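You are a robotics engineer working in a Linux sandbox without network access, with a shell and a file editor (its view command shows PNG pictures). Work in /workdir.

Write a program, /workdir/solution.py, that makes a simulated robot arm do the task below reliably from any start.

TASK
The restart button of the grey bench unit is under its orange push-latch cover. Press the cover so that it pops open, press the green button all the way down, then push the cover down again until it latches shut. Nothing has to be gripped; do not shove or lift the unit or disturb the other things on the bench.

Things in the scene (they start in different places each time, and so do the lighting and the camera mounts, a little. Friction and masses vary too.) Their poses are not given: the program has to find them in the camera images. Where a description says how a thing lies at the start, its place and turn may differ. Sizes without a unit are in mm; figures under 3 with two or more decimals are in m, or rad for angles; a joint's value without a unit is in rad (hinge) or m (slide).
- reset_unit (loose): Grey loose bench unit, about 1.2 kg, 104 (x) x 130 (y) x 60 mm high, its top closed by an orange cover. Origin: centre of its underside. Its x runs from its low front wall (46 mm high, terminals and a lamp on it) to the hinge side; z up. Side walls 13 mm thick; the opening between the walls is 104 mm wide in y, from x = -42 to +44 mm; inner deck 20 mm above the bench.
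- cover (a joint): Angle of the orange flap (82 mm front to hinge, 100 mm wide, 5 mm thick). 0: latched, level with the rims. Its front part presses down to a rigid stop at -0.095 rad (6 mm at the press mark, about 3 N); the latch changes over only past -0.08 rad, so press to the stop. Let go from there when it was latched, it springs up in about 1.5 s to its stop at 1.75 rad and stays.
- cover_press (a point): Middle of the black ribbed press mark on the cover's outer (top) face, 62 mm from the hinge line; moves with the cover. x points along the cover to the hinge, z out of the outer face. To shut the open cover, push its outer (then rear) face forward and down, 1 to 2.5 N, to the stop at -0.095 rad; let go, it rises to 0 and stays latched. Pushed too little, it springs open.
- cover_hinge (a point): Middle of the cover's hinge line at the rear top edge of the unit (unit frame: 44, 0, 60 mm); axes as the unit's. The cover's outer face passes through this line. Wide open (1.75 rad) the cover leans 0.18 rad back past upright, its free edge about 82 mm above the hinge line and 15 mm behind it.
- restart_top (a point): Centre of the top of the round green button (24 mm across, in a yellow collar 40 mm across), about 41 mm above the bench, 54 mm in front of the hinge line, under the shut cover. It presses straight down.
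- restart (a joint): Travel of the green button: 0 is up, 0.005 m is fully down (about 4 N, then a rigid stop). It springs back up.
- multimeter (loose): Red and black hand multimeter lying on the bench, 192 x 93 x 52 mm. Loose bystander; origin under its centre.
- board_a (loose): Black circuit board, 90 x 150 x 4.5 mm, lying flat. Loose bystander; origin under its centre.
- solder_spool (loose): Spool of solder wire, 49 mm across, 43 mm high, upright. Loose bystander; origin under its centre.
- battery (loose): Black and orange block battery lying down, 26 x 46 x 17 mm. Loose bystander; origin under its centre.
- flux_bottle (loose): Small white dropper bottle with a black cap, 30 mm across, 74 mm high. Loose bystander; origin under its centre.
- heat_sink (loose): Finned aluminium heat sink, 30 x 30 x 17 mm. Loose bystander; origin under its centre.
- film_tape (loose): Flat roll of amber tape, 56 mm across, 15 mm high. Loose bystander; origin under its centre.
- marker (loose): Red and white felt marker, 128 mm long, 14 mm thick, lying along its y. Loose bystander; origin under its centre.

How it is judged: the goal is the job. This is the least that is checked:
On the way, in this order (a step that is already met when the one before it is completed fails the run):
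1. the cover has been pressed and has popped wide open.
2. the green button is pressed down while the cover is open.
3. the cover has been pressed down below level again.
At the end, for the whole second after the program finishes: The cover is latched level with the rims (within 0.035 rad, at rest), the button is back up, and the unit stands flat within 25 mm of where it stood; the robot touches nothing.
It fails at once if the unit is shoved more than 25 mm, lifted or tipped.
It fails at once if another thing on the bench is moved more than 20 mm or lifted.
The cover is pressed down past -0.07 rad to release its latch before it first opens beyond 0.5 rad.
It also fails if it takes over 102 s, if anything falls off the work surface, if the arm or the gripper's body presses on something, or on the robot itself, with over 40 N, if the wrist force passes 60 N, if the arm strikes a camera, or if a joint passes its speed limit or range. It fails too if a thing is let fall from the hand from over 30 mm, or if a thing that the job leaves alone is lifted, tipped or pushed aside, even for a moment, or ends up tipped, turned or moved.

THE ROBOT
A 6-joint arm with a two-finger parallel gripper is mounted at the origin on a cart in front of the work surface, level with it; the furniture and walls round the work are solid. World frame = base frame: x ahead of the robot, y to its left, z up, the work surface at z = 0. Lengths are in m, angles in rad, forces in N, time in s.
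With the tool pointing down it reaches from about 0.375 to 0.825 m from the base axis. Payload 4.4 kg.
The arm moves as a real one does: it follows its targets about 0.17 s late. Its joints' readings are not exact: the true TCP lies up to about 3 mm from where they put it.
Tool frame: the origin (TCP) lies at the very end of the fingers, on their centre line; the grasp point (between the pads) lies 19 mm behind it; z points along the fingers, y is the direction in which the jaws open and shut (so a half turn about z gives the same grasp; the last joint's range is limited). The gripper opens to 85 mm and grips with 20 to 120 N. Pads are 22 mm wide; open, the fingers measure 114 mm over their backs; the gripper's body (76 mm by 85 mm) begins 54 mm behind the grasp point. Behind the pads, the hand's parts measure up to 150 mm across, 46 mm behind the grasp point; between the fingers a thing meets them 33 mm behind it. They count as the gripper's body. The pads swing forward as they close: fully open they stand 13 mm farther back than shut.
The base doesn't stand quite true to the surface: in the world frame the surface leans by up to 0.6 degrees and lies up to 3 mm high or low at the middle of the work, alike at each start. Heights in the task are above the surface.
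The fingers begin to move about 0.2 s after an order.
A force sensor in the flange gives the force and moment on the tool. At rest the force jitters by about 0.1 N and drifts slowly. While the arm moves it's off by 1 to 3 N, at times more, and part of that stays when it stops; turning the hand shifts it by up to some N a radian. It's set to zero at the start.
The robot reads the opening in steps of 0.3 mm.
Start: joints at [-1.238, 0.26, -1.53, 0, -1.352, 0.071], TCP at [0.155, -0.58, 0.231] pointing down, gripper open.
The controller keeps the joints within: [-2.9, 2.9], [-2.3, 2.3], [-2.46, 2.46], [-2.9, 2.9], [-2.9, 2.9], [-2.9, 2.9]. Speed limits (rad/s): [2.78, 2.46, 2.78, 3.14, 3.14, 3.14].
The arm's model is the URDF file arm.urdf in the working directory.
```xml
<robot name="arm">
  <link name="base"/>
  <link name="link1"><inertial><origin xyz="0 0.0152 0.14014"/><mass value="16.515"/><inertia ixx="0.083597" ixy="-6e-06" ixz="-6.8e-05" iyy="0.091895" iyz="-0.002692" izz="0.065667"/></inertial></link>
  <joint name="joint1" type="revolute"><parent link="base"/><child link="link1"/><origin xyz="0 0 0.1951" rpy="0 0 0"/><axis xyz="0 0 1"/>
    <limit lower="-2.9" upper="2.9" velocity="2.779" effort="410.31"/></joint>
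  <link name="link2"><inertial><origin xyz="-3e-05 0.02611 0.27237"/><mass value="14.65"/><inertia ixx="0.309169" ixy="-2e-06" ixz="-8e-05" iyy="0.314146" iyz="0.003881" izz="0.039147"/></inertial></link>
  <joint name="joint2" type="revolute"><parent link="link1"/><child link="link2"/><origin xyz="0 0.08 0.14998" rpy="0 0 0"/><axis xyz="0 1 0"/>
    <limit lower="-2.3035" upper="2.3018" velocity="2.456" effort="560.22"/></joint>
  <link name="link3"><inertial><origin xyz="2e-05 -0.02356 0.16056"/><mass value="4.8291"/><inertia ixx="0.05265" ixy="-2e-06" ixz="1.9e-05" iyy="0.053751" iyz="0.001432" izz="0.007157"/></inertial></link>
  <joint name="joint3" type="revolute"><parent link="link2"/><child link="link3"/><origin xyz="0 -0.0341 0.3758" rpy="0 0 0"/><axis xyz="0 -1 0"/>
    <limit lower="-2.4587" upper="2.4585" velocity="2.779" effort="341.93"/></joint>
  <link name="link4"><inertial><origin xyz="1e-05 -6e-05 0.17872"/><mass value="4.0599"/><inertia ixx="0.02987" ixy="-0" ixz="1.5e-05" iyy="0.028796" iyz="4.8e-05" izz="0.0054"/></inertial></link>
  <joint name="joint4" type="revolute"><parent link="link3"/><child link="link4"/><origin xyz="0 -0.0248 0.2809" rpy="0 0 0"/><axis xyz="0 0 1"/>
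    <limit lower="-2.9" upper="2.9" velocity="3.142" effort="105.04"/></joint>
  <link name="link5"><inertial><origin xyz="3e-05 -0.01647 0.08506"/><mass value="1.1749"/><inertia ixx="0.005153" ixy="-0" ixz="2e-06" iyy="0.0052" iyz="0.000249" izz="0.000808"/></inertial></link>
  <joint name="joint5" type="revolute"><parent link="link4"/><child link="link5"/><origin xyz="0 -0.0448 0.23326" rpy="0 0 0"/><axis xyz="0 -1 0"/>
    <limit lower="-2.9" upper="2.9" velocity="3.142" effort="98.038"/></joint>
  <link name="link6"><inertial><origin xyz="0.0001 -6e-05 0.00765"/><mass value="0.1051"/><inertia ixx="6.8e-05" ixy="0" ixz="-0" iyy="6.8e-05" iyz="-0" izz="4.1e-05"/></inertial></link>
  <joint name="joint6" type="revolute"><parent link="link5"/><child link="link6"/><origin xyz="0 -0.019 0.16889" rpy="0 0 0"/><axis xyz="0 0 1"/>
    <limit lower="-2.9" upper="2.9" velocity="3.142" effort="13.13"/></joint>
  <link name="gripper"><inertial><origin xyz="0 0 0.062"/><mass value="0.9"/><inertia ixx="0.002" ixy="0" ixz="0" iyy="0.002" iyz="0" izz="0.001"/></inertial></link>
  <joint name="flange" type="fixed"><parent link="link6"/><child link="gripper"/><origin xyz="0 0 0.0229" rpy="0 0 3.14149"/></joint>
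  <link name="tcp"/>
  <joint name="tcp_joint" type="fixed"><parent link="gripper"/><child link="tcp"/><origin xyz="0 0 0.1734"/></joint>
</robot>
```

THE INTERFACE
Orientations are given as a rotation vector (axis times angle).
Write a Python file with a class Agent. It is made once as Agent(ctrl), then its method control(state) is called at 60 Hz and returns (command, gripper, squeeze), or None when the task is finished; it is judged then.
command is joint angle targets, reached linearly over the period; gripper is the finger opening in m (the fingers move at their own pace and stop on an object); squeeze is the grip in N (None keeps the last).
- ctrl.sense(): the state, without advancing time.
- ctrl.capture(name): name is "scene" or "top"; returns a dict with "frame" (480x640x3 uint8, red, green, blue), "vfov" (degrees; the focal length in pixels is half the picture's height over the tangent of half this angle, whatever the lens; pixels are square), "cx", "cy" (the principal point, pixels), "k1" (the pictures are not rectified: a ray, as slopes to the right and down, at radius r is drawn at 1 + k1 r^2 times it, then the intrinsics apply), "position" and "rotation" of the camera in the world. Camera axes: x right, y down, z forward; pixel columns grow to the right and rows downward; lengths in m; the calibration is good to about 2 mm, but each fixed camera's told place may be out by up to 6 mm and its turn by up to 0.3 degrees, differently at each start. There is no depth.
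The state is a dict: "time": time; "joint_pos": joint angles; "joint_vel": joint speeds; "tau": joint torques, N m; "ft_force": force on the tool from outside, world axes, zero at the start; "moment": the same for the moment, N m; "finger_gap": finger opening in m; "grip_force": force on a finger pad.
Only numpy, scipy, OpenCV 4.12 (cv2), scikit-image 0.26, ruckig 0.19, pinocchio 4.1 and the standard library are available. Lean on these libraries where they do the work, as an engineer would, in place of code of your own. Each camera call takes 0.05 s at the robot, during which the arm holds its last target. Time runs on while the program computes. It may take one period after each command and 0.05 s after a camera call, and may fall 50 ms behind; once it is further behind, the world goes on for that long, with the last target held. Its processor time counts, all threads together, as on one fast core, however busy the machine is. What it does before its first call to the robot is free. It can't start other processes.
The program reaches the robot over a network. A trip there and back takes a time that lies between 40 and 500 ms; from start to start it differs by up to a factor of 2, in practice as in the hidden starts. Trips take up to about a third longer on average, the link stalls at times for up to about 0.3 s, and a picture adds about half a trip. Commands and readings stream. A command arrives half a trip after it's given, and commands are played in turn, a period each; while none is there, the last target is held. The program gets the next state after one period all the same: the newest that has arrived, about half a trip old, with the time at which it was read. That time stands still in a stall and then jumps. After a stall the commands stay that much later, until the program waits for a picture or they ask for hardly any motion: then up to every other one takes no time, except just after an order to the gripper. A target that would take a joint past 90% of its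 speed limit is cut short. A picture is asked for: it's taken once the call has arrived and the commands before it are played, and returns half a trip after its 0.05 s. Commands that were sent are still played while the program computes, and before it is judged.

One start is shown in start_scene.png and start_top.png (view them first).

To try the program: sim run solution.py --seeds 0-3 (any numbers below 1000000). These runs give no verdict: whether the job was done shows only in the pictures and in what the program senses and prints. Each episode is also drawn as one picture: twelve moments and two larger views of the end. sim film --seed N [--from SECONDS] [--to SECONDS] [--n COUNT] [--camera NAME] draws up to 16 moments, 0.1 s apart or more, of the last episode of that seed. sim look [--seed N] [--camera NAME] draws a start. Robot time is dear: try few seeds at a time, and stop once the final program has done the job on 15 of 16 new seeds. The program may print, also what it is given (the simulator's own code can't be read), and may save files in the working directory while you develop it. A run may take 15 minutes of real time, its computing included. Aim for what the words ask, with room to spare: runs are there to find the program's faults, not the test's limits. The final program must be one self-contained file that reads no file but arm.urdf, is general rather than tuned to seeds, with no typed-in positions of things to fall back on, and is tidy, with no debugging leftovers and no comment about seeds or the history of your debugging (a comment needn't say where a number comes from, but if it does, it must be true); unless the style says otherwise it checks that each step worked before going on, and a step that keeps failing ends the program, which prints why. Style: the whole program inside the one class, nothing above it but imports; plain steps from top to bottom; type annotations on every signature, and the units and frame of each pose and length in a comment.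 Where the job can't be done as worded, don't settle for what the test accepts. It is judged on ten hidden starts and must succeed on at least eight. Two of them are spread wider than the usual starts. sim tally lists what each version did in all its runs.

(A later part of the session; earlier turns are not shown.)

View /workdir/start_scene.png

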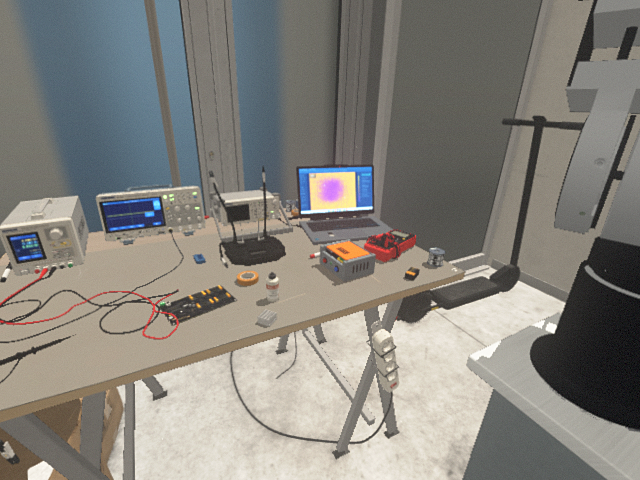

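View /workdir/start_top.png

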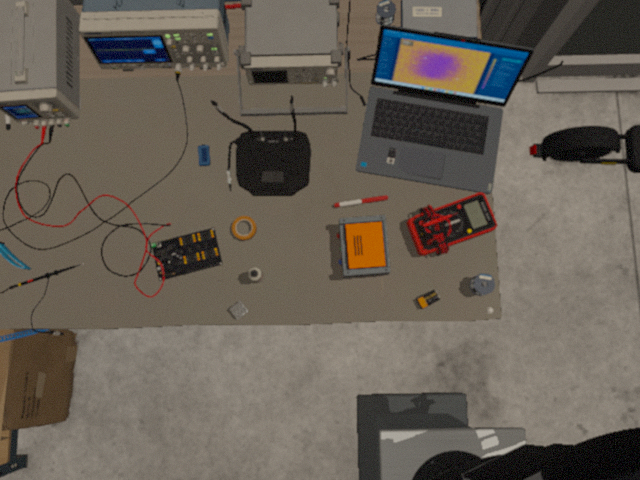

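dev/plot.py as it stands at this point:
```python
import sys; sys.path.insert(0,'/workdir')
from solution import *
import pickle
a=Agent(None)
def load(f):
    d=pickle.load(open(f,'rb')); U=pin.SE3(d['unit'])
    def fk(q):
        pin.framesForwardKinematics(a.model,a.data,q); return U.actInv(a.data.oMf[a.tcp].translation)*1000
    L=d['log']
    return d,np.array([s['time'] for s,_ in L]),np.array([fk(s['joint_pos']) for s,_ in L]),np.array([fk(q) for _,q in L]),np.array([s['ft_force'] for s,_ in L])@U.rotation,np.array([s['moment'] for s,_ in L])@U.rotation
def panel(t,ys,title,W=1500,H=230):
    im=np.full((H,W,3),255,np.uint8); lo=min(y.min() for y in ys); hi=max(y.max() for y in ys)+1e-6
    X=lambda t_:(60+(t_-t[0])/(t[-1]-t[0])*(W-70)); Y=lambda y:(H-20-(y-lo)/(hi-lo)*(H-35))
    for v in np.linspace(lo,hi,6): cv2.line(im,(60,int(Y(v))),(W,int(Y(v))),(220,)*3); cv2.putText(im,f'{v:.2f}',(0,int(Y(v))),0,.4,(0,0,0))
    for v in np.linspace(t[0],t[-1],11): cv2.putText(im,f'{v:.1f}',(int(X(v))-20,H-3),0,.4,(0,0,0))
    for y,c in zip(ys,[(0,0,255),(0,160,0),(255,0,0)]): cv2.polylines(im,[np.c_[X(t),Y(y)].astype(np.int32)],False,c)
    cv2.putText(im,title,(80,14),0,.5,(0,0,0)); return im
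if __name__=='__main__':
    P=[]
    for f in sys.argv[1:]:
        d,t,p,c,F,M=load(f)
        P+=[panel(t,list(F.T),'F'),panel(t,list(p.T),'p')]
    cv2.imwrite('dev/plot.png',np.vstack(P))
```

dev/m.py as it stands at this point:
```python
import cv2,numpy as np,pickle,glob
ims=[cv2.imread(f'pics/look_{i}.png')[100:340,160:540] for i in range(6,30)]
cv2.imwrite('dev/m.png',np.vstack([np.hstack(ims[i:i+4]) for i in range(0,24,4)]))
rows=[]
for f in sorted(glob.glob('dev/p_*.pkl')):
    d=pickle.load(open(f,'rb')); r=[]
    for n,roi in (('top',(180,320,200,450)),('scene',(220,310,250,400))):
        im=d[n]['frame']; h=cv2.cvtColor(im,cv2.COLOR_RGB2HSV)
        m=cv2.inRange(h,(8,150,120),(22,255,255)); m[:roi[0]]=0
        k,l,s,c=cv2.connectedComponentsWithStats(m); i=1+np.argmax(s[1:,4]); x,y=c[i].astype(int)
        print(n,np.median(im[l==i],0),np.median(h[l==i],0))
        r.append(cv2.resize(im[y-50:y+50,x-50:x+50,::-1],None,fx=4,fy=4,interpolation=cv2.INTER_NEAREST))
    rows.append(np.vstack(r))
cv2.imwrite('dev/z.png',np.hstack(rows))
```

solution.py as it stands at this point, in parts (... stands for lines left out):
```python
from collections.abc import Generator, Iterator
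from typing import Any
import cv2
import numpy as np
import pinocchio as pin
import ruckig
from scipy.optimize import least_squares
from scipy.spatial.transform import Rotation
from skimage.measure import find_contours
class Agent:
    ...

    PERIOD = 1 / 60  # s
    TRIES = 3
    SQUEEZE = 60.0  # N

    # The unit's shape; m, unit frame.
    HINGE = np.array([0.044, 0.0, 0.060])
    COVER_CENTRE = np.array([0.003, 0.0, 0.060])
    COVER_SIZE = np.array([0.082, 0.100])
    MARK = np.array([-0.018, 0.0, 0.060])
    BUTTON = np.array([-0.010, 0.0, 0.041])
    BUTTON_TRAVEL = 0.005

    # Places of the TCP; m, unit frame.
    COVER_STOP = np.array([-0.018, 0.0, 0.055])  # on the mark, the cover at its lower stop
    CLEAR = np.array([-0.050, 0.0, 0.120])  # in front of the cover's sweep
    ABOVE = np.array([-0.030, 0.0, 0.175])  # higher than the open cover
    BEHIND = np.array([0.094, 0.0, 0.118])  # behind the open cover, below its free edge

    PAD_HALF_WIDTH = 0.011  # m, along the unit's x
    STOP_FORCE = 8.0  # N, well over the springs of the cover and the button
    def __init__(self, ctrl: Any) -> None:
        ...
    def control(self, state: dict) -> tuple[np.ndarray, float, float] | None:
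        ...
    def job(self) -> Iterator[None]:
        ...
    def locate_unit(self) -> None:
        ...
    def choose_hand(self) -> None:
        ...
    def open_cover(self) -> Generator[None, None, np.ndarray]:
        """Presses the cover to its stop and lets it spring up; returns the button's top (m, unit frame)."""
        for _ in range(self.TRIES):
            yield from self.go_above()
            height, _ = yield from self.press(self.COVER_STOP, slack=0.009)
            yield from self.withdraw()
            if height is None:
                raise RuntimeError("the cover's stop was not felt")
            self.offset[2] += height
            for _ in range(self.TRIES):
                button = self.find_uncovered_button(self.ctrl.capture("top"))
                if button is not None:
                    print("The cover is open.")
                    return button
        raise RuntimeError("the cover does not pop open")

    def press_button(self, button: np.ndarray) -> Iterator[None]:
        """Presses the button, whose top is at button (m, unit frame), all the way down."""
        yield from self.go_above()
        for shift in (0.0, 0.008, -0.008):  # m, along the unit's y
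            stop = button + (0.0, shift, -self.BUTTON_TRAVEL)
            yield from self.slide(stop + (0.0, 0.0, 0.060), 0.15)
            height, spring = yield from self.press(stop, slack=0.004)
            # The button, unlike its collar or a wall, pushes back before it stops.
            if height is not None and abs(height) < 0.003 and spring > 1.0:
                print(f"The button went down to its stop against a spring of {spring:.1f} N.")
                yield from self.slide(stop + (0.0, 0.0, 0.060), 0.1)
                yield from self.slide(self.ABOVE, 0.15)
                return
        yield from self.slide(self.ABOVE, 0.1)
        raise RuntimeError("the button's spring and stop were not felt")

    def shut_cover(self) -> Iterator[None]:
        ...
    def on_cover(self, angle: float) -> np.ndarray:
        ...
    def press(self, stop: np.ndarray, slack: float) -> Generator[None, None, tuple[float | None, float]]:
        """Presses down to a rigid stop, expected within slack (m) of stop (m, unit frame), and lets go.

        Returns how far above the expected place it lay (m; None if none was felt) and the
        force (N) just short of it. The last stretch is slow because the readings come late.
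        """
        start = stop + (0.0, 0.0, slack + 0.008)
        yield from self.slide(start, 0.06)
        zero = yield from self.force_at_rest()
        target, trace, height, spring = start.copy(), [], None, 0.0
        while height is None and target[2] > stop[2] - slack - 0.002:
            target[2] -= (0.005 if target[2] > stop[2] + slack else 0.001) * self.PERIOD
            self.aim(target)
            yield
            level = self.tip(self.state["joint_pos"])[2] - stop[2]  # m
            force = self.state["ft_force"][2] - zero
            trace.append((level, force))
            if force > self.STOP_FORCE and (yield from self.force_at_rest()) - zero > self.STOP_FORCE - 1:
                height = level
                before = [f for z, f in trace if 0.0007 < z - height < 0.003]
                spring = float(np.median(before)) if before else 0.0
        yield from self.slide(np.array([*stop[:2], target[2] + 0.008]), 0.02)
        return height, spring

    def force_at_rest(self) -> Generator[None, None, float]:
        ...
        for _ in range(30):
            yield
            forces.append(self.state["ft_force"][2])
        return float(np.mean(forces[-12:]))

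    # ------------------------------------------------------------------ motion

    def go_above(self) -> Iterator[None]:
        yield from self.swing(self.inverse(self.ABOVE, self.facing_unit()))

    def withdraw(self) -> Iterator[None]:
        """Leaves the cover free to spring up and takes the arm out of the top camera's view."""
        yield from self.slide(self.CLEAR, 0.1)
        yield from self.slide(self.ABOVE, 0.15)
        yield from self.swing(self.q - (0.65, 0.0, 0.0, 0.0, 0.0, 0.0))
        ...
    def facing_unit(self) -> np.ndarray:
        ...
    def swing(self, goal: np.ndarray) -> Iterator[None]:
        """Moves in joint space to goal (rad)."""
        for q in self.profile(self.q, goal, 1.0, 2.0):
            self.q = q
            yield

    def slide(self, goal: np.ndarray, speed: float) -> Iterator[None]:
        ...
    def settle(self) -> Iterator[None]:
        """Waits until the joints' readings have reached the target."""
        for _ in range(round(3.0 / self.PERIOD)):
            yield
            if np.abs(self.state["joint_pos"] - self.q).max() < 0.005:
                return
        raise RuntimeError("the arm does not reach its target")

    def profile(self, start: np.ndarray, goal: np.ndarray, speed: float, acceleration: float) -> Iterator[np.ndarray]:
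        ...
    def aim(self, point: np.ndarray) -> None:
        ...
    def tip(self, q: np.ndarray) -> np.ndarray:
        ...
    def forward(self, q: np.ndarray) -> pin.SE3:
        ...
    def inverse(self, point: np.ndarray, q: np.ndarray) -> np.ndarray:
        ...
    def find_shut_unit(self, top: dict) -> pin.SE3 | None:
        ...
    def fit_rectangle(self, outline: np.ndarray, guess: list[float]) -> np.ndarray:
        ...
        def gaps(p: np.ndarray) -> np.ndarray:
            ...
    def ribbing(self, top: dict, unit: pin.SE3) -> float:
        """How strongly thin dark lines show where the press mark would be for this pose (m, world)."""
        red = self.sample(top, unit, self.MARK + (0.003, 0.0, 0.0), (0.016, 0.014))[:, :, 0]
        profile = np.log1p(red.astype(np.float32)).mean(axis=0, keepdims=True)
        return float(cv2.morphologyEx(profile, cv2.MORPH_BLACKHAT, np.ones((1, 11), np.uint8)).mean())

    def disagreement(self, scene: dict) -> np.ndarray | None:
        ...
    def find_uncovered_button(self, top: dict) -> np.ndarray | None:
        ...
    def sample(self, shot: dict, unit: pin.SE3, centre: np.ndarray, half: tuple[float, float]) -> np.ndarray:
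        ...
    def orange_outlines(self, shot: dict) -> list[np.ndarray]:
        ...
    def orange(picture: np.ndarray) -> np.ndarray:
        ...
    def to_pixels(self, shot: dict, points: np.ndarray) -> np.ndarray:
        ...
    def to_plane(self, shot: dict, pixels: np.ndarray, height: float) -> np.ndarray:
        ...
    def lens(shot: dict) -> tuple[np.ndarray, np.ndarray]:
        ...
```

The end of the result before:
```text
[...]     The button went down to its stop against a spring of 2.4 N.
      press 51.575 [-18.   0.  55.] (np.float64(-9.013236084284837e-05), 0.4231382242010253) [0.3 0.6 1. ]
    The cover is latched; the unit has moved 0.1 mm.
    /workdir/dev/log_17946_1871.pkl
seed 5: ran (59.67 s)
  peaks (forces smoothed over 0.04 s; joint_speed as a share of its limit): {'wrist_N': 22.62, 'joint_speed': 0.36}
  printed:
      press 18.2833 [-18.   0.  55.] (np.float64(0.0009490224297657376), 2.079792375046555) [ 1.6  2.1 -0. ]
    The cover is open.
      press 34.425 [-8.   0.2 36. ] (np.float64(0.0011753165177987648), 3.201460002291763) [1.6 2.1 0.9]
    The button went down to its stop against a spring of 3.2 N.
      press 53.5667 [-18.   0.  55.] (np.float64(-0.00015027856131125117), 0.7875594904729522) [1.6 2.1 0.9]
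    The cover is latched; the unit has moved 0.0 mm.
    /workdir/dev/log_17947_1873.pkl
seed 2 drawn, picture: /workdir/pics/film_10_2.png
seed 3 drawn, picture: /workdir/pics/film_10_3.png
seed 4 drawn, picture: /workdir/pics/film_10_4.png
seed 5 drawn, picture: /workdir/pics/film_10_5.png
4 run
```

```bash
cd /workdir; cat > dev/p3.py <<'E'
from plot import *
I=[];P=[]
for f in sys.argv[1:]:
    d,t,p,c,F,M=load(f); r=[]
    for n,sh,st in d['shots'][2:7]:
        u,v=a.to_pixels(sh,d['unit'][:3,3]+(0,0,.08))[0].astype(int)
        r.append(cv2.resize(sh['frame'][v-50:v+35,u-40:u+40,::-1],None,fx=4,fy=4,interpolation=cv2.INTER_CUBIC))
    I.append(np.hstack(r)); m=t>6; P.append(panel(t[m],list((F[m]-np.median(F[m],0)).T),f))
cv2.imwrite('dev/z.png',np.vstack(I)); cv2.imwrite('dev/plot.png',np.vstack(P))
E
python3 dev/p3.py dev/log_17948_1868.pkl dev/log_17944_1869.pkl dev/log_17946_1871.pkl dev/log_17947_1873.pkl; sim film --seed 3 --from 34 --to 53 --n 16
```

View /workdir/dev/z.png

View /workdir/dev/plot.png

```text
picture: /workdir/pics/part_0_3.png
```

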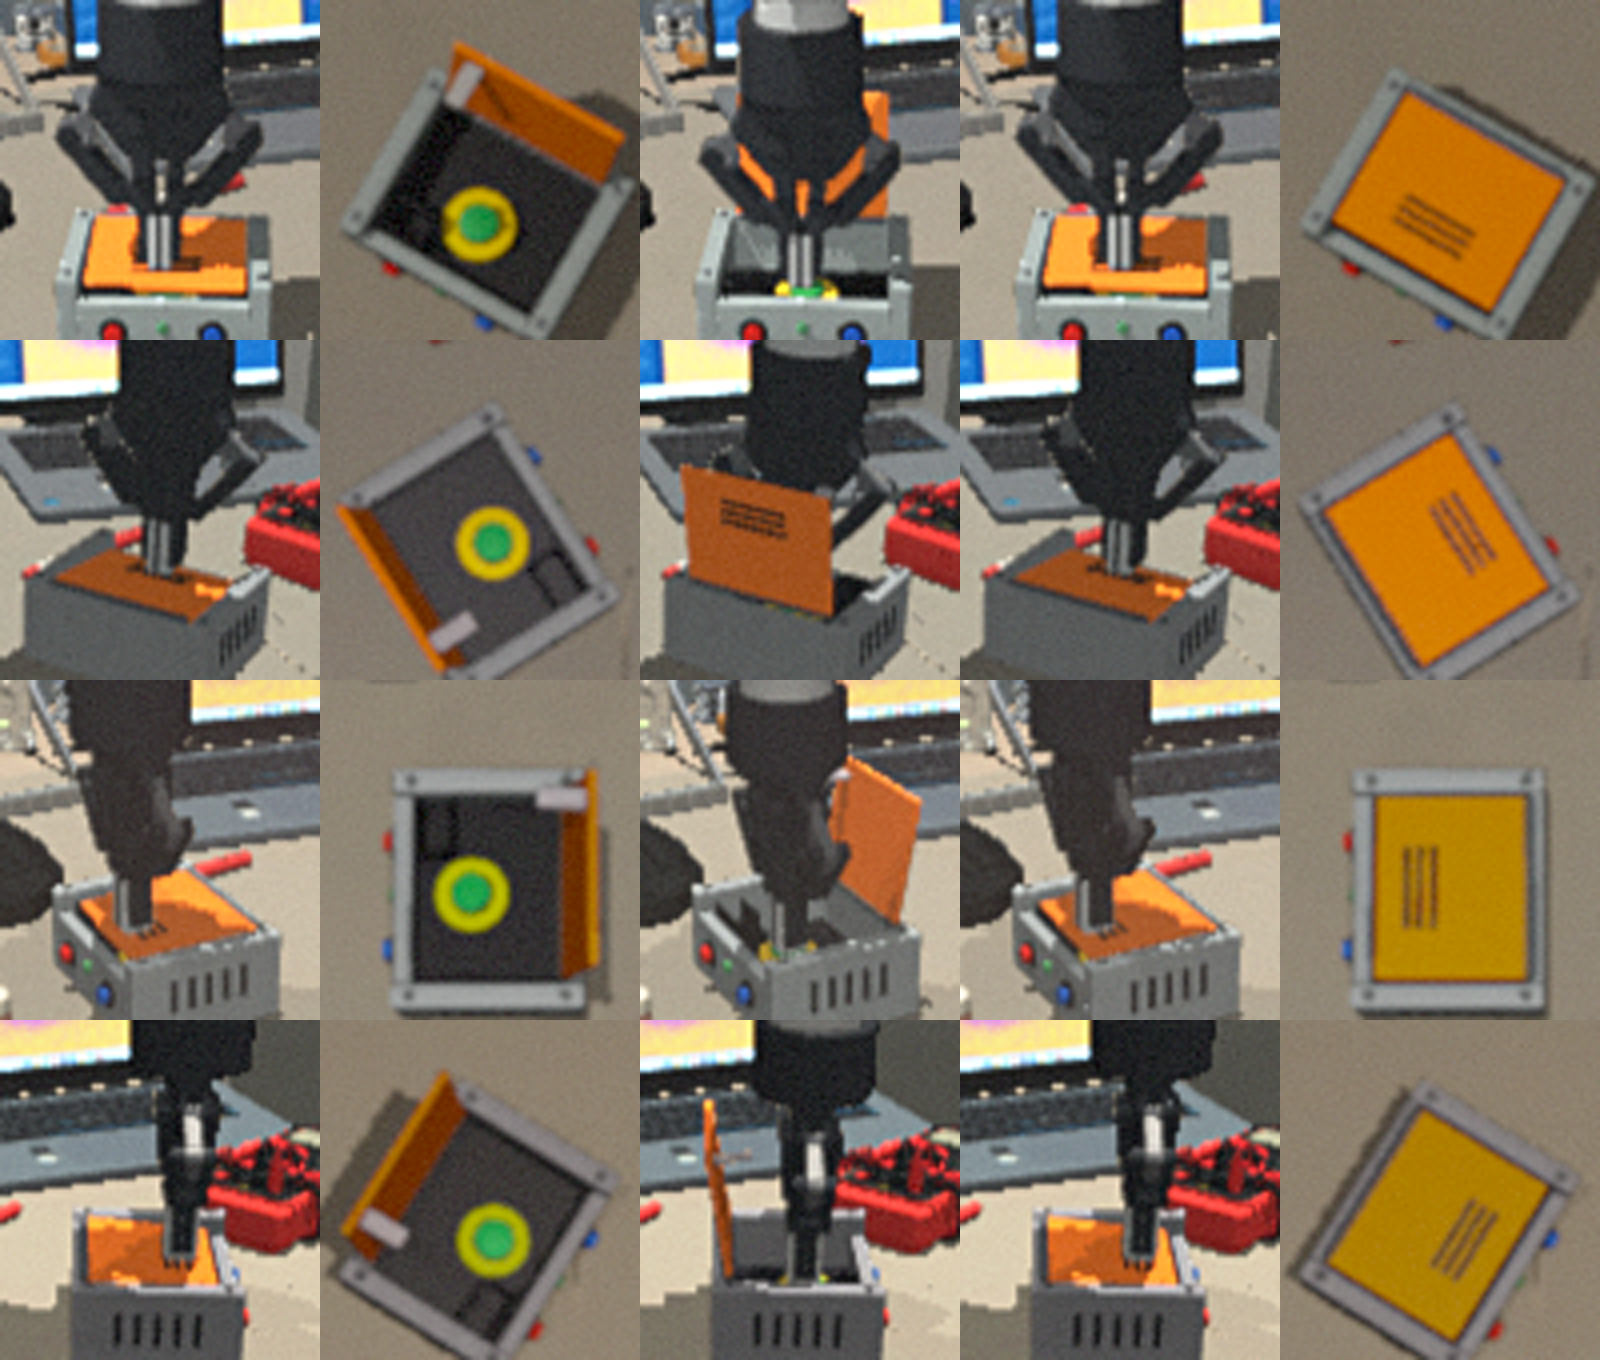

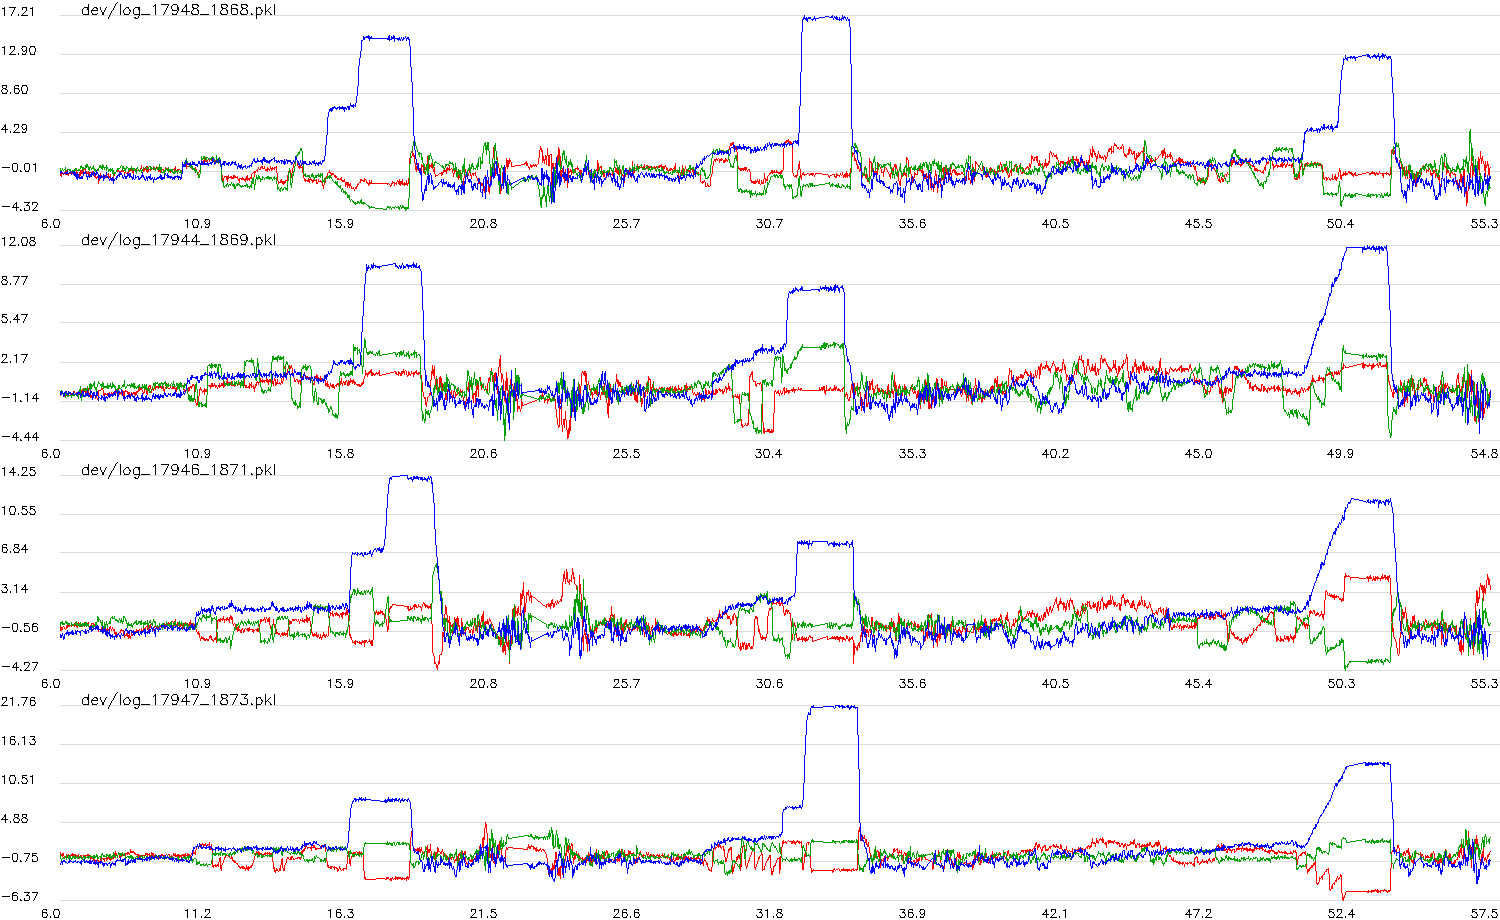

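```bash
cd /workdir; python3 - <<'E'
s=open('solution.py').read()
for a,b in [("np.array([0.003, 0.0, 0.060])","np.array([0.001, 0.0, 0.060])  # middle of the shut cover's orange face"),
("[-0.018, 0.0, 0.055]","[-0.018, 0.0, 0.054]"),
("self.MARK + (0.003, 0.0, 0.0)","self.MARK + (0.002, 0.0, 0.0)"),
(".max() < 0.005:",".max() < 0.01:  # rad"),
("slack=0.009","slack=0.010"),
('''        """Moves in joint space to goal (rad)."""''','''        """Moves in joint space to goal (rad), at up to 1 rad/s."""'''),
('''    def go_above(self) -> Iterator[None]:
''','''    def go_above(self) -> Iterator[None]:
        """Brings the hand over the unit, higher than the open cover."""
'''),
("            yield from self.slide(stop + (0.0, 0.0, 0.060), 0.15)\n","            over = stop + (0.0, 0.0, 0.060)\n            yield from self.slide(over, 0.15)\n"),
("self.slide(stop + (0.0, 0.0, 0.060), 0.1)","self.slide(over, 0.1)"),
("            stop = button + (0.0, shift, -self.BUTTON_TRAVEL)\n","            stop = button + (0.0, shift, -self.BUTTON_TRAVEL)  # m, unit frame\n"),
("start = stop + (0.0, 0.0, slack + 0.008)","start = stop + (0.0, 0.0, slack + 0.008)  # m, unit frame"),
]:
    assert a in s,a; s=s.replace(a,b)
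open('solution.py','w').write(s)
E
python3 - <<'E'
import sys,glob,cv2,pickle; sys.path.insert(0,'.')
from solution import *
a=Agent(None); d=pickle.load(open(glob.glob('dev/p_*.pkl')[0],'rb'))
print(sum(a.find_shut_unit(dict(d['top'],frame=cv2.imread(f'pics/look_{i}.png')[:,:,::-1].copy())) is not None for i in range(5,70)))
E
sim run solution.py --seeds 100-107
```

```text
65
seed 100: ran (57.47 s, 0.05 s of it while the program computed)
  peaks (forces smoothed over 0.04 s; joint_speed as a share of its limit): {'wrist_N': 15.96, 'joint_speed': 0.36}
  printed:
    The cover is open.
    The button went down to its stop against a spring of 2.2 N.
    The cover is latched; the unit has moved 0.0 mm.
seed 101: ran (58.41 s, 0.08 s of it while the program computed)
  peaks (forces smoothed over 0.04 s; joint_speed as a share of its limit): {'wrist_N': 16.76, 'joint_speed': 0.36}
  printed:
    The cover is open.
    The button went down to its stop against a spring of 2.6 N.
    The cover is latched; the unit has moved 0.0 mm.
seed 102: ran (55.53 s)
  peaks (forces smoothed over 0.04 s; joint_speed as a share of its limit): {'wrist_N': 19.07, 'joint_speed': 0.36}
  printed:
    The cover is open.
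    The button went down to its stop against a spring of 3.0 N.
    The cover is latched; the unit has moved 0.1 mm.
seed 103: ran (57.59 s)
  peaks (forces smoothed over 0.04 s; joint_speed as a share of its limit): {'wrist_N': 19.96, 'joint_speed': 0.36}
  printed:
    The cover is open.
    The button went down to its stop against a spring of 2.5 N.
    The cover is latched; the unit has moved 0.1 mm.
seed 104: ran (56.51 s)
  peaks (forces smoothed over 0.04 s; joint_speed as a share of its limit): {'wrist_N': 17.83, 'joint_speed': 0.36}
  printed:
    The cover is open.
    The button went down to its stop against a spring of 3.1 N.
    The cover is latched; the unit has moved 0.1 mm.
seed 105: ran (55.55 s)
  peaks (forces smoothed over 0.04 s; joint_speed as a share of its limit): {'wrist_N': 17.14, 'joint_speed': 0.36}
  printed:
    The cover is open.
    The button went down to its stop against a spring of 3.3 N.
    The cover is latched; the unit has moved 0.1 mm.
seed 106: ran (55.22 s)
  peaks (forces smoothed over 0.04 s; joint_speed as a share of its limit): {'wrist_N': 13.49, 'joint_speed': 0.36}
  printed:
    The cover is open.
    The button went down to its stop against a spring of 2.6 N.
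    The cover is latched; the unit has moved 0.1 mm.
seed 107: ran (55.53 s)
  peaks (forces smoothed over 0.04 s; joint_speed as a share of its limit): {'wrist_N': 14.88, 'joint_speed': 0.36}
  printed:
    The cover is open.
    The button went down to its stop against a spring of 2.5 N.
    The cover is latched; the unit has moved 0.1 mm.
seed 100 drawn, picture: /workdir/pics/film_18_100.png
seed 101 drawn, picture: /workdir/pics/film_18_101.png
seed 102 drawn, picture: /workdir/pics/film_18_102.png
seed 103 drawn, picture: /workdir/pics/film_18_103.png
seed 104 drawn, picture: /workdir/pics/film_18_104.png
seed 105 drawn, picture: /workdir/pics/film_18_105.png
seed 106 drawn, picture: /workdir/pics/film_18_106.png
seed 107 drawn, picture: /workdir/pics/film_18_107.png
8 run
```

```bash
cd /workdir; sim run solution.py --seeds 108-115; sim tally; ls pics | grep film
```

View /workdir/pics/film_18_103.png

```text
seed 108: ran (56.42 s)
  peaks (forces smoothed over 0.04 s; joint_speed as a share of its limit): {'wrist_N': 14.05, 'joint_speed': 0.36}
  printed:
    The cover is open.
    The button went down to its stop against a spring of 3.2 N.
    The cover is latched; the unit has moved 0.1 mm.
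seed 109: ran (56.46 s, 0.07 s of it while the program computed)
  peaks (forces smoothed over 0.04 s; joint_speed as a share of its limit): {'wrist_N': 13.48, 'joint_speed': 0.36}
  printed:
    The cover is open.
    The button went down to its stop against a spring of 2.5 N.
    The cover is latched; the unit has moved 0.1 mm.
seed 110: ran (56.86 s)
  peaks (forces smoothed over 0.04 s; joint_speed as a share of its limit): {'wrist_N': 15.35, 'joint_speed': 0.36}
  printed:
    The cover is open.
    The button went down to its stop against a spring of 3.3 N.
    The cover is latched; the unit has moved 0.1 mm.
seed 111: ran (55.88 s)
  peaks (forces smoothed over 0.04 s; joint_speed as a share of its limit): {'wrist_N': 21.55, 'joint_speed': 0.36}
  printed:
    The cover is open.
    The button went down to its stop against a spring of 2.4 N.
    The cover is latched; the unit has moved 0.0 mm.
seed 112: ran (55.75 s)
  peaks (forces smoothed over 0.04 s; joint_speed as a share of its limit): {'wrist_N': 15.27, 'joint_speed': 0.36}
  printed:
    The cover is open.
    The button went down to its stop against a spring of 2.9 N.
    The cover is latched; the unit has moved 0.1 mm.
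seed 113: ran (56.18 s)
  peaks (forces smoothed over 0.04 s; joint_speed as a share of its limit): {'wrist_N': 21.14, 'joint_speed': 0.36}
  printed:
    The cover is open.
    The button went down to its stop against a spring of 2.2 N.
    The cover is latched; the unit has moved 0.1 mm.
seed 114: ran (54.98 s, 0.08 s of it while the program computed)
  peaks (forces smoothed over 0.04 s; joint_speed as a share of its limit): {'wrist_N': 14.45, 'joint_speed': 0.36}
  printed:
    The cover is open.
    The button went down to its stop against a spring of 2.2 N.
    The cover is latched; the unit has moved 0.1 mm.
seed 115: ran (56.77 s, 0.09 s of it while the program computed)
  peaks (forces smoothed over 0.04 s; joint_speed as a share of its limit): {'wrist_N': 13.65, 'joint_speed': 0.36}
  printed:
    The cover is open.
    The button went down to its stop against a spring of 3.0 N.
    The cover is latched; the unit has moved 0.1 mm.
seed 108 drawn, picture: /workdir/pics/film_26_108.png
seed 109 drawn, picture: /workdir/pics/film_26_109.png
seed 110 drawn, picture: /workdir/pics/film_26_110.png
seed 111 drawn, picture: /workdir/pics/film_26_111.png
seed 112 drawn, picture: /workdir/pics/film_26_112.png
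seed 113 drawn, picture: /workdir/pics/film_26_113.png
seed 114 drawn, picture: /workdir/pics/film_26_114.png
seed 115 drawn, picture: /workdir/pics/film_26_115.png
8 run
version 1, dev/probe.py: 4 runs, on seeds 0-3; peak wrist force 0 N, highest fall 0 mm, largest shift of a thing to be left alone 0 mm
version 2, dev/logged.py: 2 runs, on seeds 0-1; peak wrist force 22 N, highest fall 0 mm, largest shift of a thing to be left alone 0 mm
version 3, dev/logged.py: 4 runs, on seeds 2-5; peak wrist force 23 N, highest fall 0 mm, largest shift of a thing to be left alone 0 mm
version 4, solution.py as it stands: 16 runs, on seeds 100-115; peak wrist force 22 N, highest fall 0 mm, largest shift of a thing to be left alone 0 mm
film_10_2.png
film_10_3.png
film_10_4.png
film_10_5.png
film_18_100.png
film_18_101.png
film_18_102.png
film_18_103.png
film_18_104.png
film_18_105.png
film_18_106.png
film_18_107.png
film_26_108.png
film_26_109.png
film_26_110.png
film_26_111.png
film_26_112.png
film_26_113.png
film_26_114.png
film_26_115.png
film_6_0.png
film_6_1.png
```

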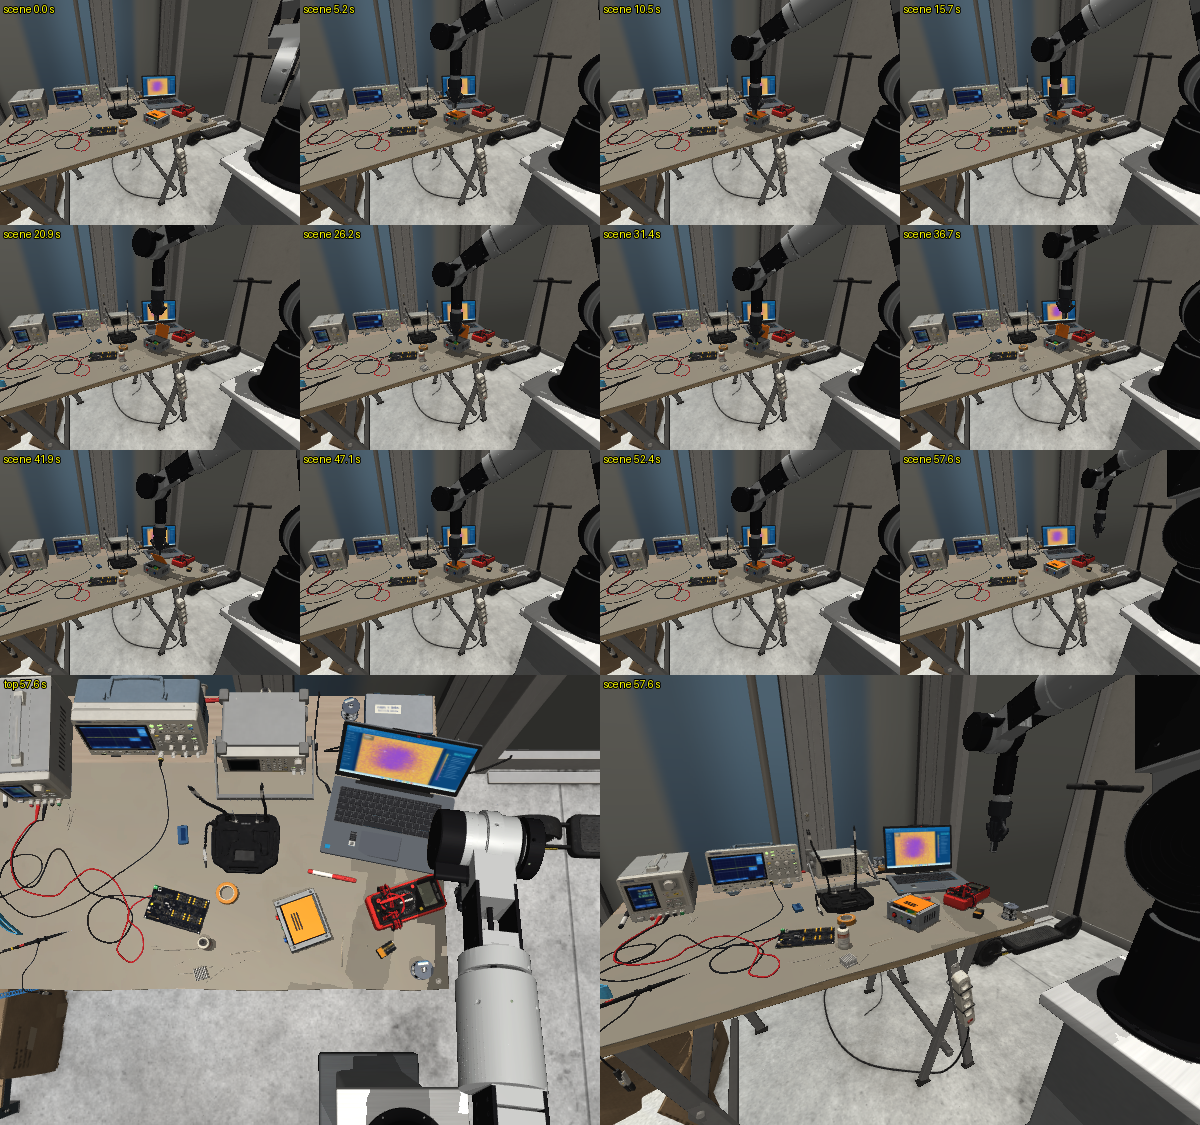

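```bash
cd /workdir; python3 - <<'E'
import glob,cv2,numpy as np
from solution import *
T=[cv2.imread(f)[790:1000,130:490] for f in sorted(glob.glob('pics/film_*_1??.png'))]
cv2.imwrite('dev/m.png',np.vstack([np.hstack(T[i:i+4]) for i in range(0,16,4)]))
a=Agent(None); bad=[];n=0;mx=np.zeros(6)
for x in (.40,.46,.52,.58,.64):
  for y in (.05,.15,.3,.42,.5):
    for yaw in np.arange(0,6.28,.3927):
        a.q=np.array([-1.238,.26,-1.53,0,-1.352,.071]); a.unit=pin.SE3(pin.rpy.rpyToMatrix(0,0,yaw),np.array([x,y,0])); a.choose_hand(); n+=1
        try:
            q=a.inverse(a.ABOVE,a.facing_unit())
            for p in (a.COVER_STOP,a.CLEAR,a.BUTTON,np.r_[a.BEHIND[:2],a.ABOVE[2]],a.BEHIND,a.on_cover(1.)):
                q=a.inverse(p,q); mx=np.maximum(mx,abs(q))
        except RuntimeError: bad.append((x,y,round(yaw,1)))
print(n,bad,mx)
E
rm -rf __pycache__; sed -n 1,215p solution.py
```

View /workdir/dev/m.png

```text
400 [(0.64, 0.5, np.float64(0.0)), (0.64, 0.5, np.float64(0.4)), (0.64, 0.5, np.float64(0.8)), (0.64, 0.5, np.float64(1.2)), (0.64, 0.5, np.float64(1.6))] [1.11086126e+00 1.20262009e+00 2.42816852e+00 3.79545434e-16
 1.68747236e+00 1.85348785e+00]
from collections.abc import Generator, Iterator
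from typing import Any

import cv2
import numpy as np
import pinocchio as pin
import ruckig
from scipy.optimize import least_squares
from scipy.spatial.transform import Rotation
from skimage.measure import find_contours


class Agent:
    """Pops the unit's cover open, presses the restart button and latches the cover again.

    All pushing is done with the tips of the shut fingers, pointing down. Each step is a
    generator that sets the joint target and yields once per control period.

    Lengths are in m, angles in rad, forces in N and times in s. Two frames are used:
    world (the robot's base) and unit (origin under the unit's centre, x to the hinge, z up).
    """

    PERIOD = 1 / 60  # s
    TRIES = 3
    SQUEEZE = 60.0  # N

    # The unit's shape; m, unit frame.
    HINGE = np.array([0.044, 0.0, 0.060])
    COVER_CENTRE = np.array([0.001, 0.0, 0.060])  # middle of the shut cover's orange face
    COVER_SIZE = np.array([0.082, 0.100])
    MARK = np.array([-0.018, 0.0, 0.060])
    BUTTON = np.array([-0.010, 0.0, 0.041])
    BUTTON_TRAVEL = 0.005

    # Places of the TCP; m, unit frame.
    COVER_STOP = np.array([-0.018, 0.0, 0.054])  # on the mark, the cover at its lower stop
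    CLEAR = np.array([-0.050, 0.0, 0.120])  # in front of the cover's sweep
    ABOVE = np.array([-0.030, 0.0, 0.175])  # higher than the open cover
    BEHIND = np.array([0.094, 0.0, 0.118])  # behind the open cover, below its free edge

    PAD_HALF_WIDTH = 0.011  # m, along the unit's x
    STOP_FORCE = 8.0  # N, well over the springs of the cover and the button

    def __init__(self, ctrl: Any) -> None:
        self.ctrl = ctrl
        self.model = pin.buildModelFromUrdf("arm.urdf")
        self.data = self.model.createData()
        self.tcp = self.model.getFrameId("tcp")
        self.state: dict = {}
        self.q = np.zeros(6)  # joint target, rad
        self.unit = pin.SE3.Identity()  # the unit's pose as the top camera sees it; m, world
        self.offset = np.zeros(3)  # correction of that pose for the arm; m, world
        self.hand = np.eye(3)  # the tool's orientation, world
        self.steps = self.job()

    def control(self, state: dict) -> tuple[np.ndarray, float, float] | None:
        self.state = state
        try:
            next(self.steps)
        except StopIteration:
            return None
        except RuntimeError as why:
            print(f"Stopped: {why}")
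            return None
        return self.q, 0.0, self.SQUEEZE

    # ------------------------------------------------------------------ the job

    def job(self) -> Iterator[None]:
        self.q = self.state["joint_pos"].copy()
        self.locate_unit()
        self.choose_hand()
        button = yield from self.open_cover()
        yield from self.press_button(button)
        yield from self.shut_cover()

    def locate_unit(self) -> None:
        """Finds the unit's pose from above, then corrects it across the scene camera's view."""
        for _ in range(self.TRIES):
            unit = self.find_shut_unit(self.ctrl.capture("top"))
            if unit is not None:
                break
        else:
            raise RuntimeError("the top camera shows no shut orange cover with a press mark")
        self.unit = unit

        # The two cameras are about equally good across the scene camera's line of sight.
        apart = self.disagreement(self.ctrl.capture("scene"))  # m, world
        if apart is not None:
            self.offset = apart / 2
        else:
            print("The scene camera has no clear view of the cover; going by the top camera alone.")

    def choose_hand(self) -> None:
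        """Lays the jaws' axis along the hinge, the way round that turns the last joint least."""
        neutral = self.forward(self.facing_unit()).rotation
        options = [self.unit.rotation @ np.diag([side, -side, -1.0]) for side in (1.0, -1.0)]
        self.hand = max(options, key=lambda hand: hand[:, 0] @ neutral[:, 0])

    def open_cover(self) -> Generator[None, None, np.ndarray]:
        """Presses the cover to its stop and lets it spring up; returns the button's top (m, unit frame)."""
        for _ in range(self.TRIES):
            yield from self.go_above()
            height, _ = yield from self.press(self.COVER_STOP, slack=0.010)
            yield from self.withdraw()
            if height is None:
                raise RuntimeError("the cover's stop was not felt")
            self.offset[2] += height
            for _ in range(self.TRIES):
                button = self.find_uncovered_button(self.ctrl.capture("top"))
                if button is not None:
                    print("The cover is open.")
                    return button
        raise RuntimeError("the cover does not pop open")

    def press_button(self, button: np.ndarray) -> Iterator[None]:
        """Presses the button, whose top is at button (m, unit frame), all the way down."""
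        yield from self.go_above()
        for shift in (0.0, 0.008, -0.008):  # m, along the unit's y
            stop = button + (0.0, shift, -self.BUTTON_TRAVEL)  # m, unit frame
            over = stop + (0.0, 0.0, 0.060)
            yield from self.slide(over, 0.15)
            height, spring = yield from self.press(stop, slack=0.004)
            # The button, unlike its collar or a wall, pushes back before it stops.
            if height is not None and abs(height) < 0.003 and spring > 1.0:
                print(f"The button went down to its stop against a spring of {spring:.1f} N.")
                yield from self.slide(over, 0.1)
                yield from self.slide(self.ABOVE, 0.15)
                return
        yield from self.slide(self.ABOVE, 0.1)
        raise RuntimeError("the button's spring and stop were not felt")

    def shut_cover(self) -> Iterator[None]:
        """Gets behind the open cover, follows its arc down and presses it to its stop."""
        for _ in range(self.TRIES):
            yield from self.go_above()
            yield from self.slide(np.array([*self.BEHIND[:2], self.ABOVE[2]]), 0.15)
            yield from self.slide(self.BEHIND, 0.08)
            yield from self.slide(self.on_cover(1.8), 0.03)
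            for (angle,) in self.profile(np.array([1.8]), np.array([0.2]), 0.4, 1.0):
                self.aim(self.on_cover(angle))
                yield
            yield from self.press(self.COVER_STOP, slack=0.003)
            yield from self.withdraw()
            for _ in range(self.TRIES):
                top = self.ctrl.capture("top")
                unit = self.find_shut_unit(top)
                if unit is not None:
                    moved = np.linalg.norm(unit.translation - self.unit.translation)  # m
                    print(f"The cover is latched; the unit has moved {1000 * moved:.1f} mm.")
                    return
                if self.find_uncovered_button(top) is not None:
                    break
            else:
                raise RuntimeError("the cover looks neither shut nor open")
        raise RuntimeError("the cover does not stay latched")

    def on_cover(self, angle: float) -> np.ndarray:
        """TCP (m, unit frame) that holds the cover at an angle with the pads' front edge."""
        radius = np.interp(angle, [0.2, 1.0], [0.070, 0.060])  # m, from the hinge line
        return self.HINGE + (self.PAD_HALF_WIDTH - radius * np.cos(angle), 0.0, radius * np.sin(angle))

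    def press(self, stop: np.ndarray, slack: float) -> Generator[None, None, tuple[float | None, float]]:
        """Presses down to a rigid stop, expected within slack (m) of stop (m, unit frame), and lets go.

        Returns how far above the expected place it lay (m; None if none was felt) and the
        force (N) just short of it. The last stretch is slow because the readings come late.
        """
        start = stop + (0.0, 0.0, slack + 0.008)  # m, unit frame
        yield from self.slide(start, 0.06)
        zero = yield from self.force_at_rest()
        target, trace, height, spring = start.copy(), [], None, 0.0
        while height is None and target[2] > stop[2] - slack - 0.002:
            target[2] -= (0.005 if target[2] > stop[2] + slack else 0.001) * self.PERIOD
            self.aim(target)
            yield
            level = self.tip(self.state["joint_pos"])[2] - stop[2]  # m
            force = self.state["ft_force"][2] - zero
            trace.append((level, force))
            if force > self.STOP_FORCE and (yield from self.force_at_rest()) - zero > self.STOP_FORCE - 1:
                height = level
                before = [f for z, f in trace if 0.0007 < z - height < 0.003]
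                spring = float(np.median(before)) if before else 0.0
        yield from self.slide(np.array([*stop[:2], target[2] + 0.008]), 0.02)
        return height, spring

    def force_at_rest(self) -> Generator[None, None, float]:
        """Holds still until the readings have caught up; returns the upward force on the tool (N)."""
        yield from self.settle()
        forces = []
        for _ in range(30):
            yield
            forces.append(self.state["ft_force"][2])
        return float(np.mean(forces[-12:]))

    # ------------------------------------------------------------------ motion

    def go_above(self) -> Iterator[None]:
        """Brings the hand over the unit, higher than the open cover."""
        yield from self.swing(self.inverse(self.ABOVE, self.facing_unit()))

    def withdraw(self) -> Iterator[None]:
        """Leaves the cover free to spring up and takes the arm out of the top camera's view."""
        yield from self.slide(self.CLEAR, 0.1)
        yield from self.slide(self.ABOVE, 0.15)
        yield from self.swing(self.q - (0.65, 0.0, 0.0, 0.0, 0.0, 0.0))
        yield from self.settle()

    def facing_unit(self) -> np.ndarray:
        """The present joint target (rad), turned toward the unit and with the last joint centred."""
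        x, y, _ = self.unit.translation
        return np.array([np.arctan2(y, x), *self.q[1:5], 0.0])

    def swing(self, goal: np.ndarray) -> Iterator[None]:
        """Moves in joint space to goal (rad), at up to 1 rad/s."""
```

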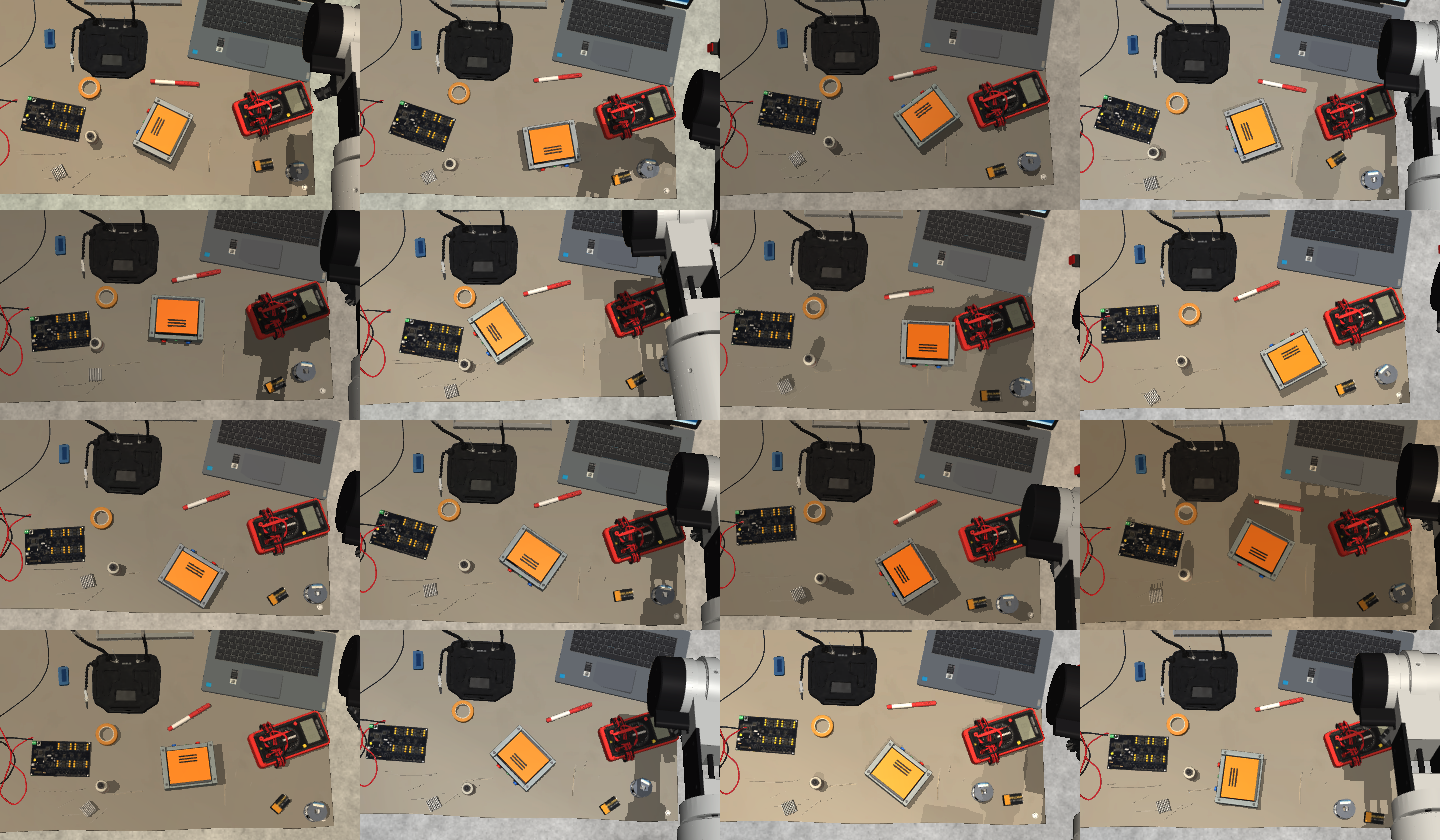

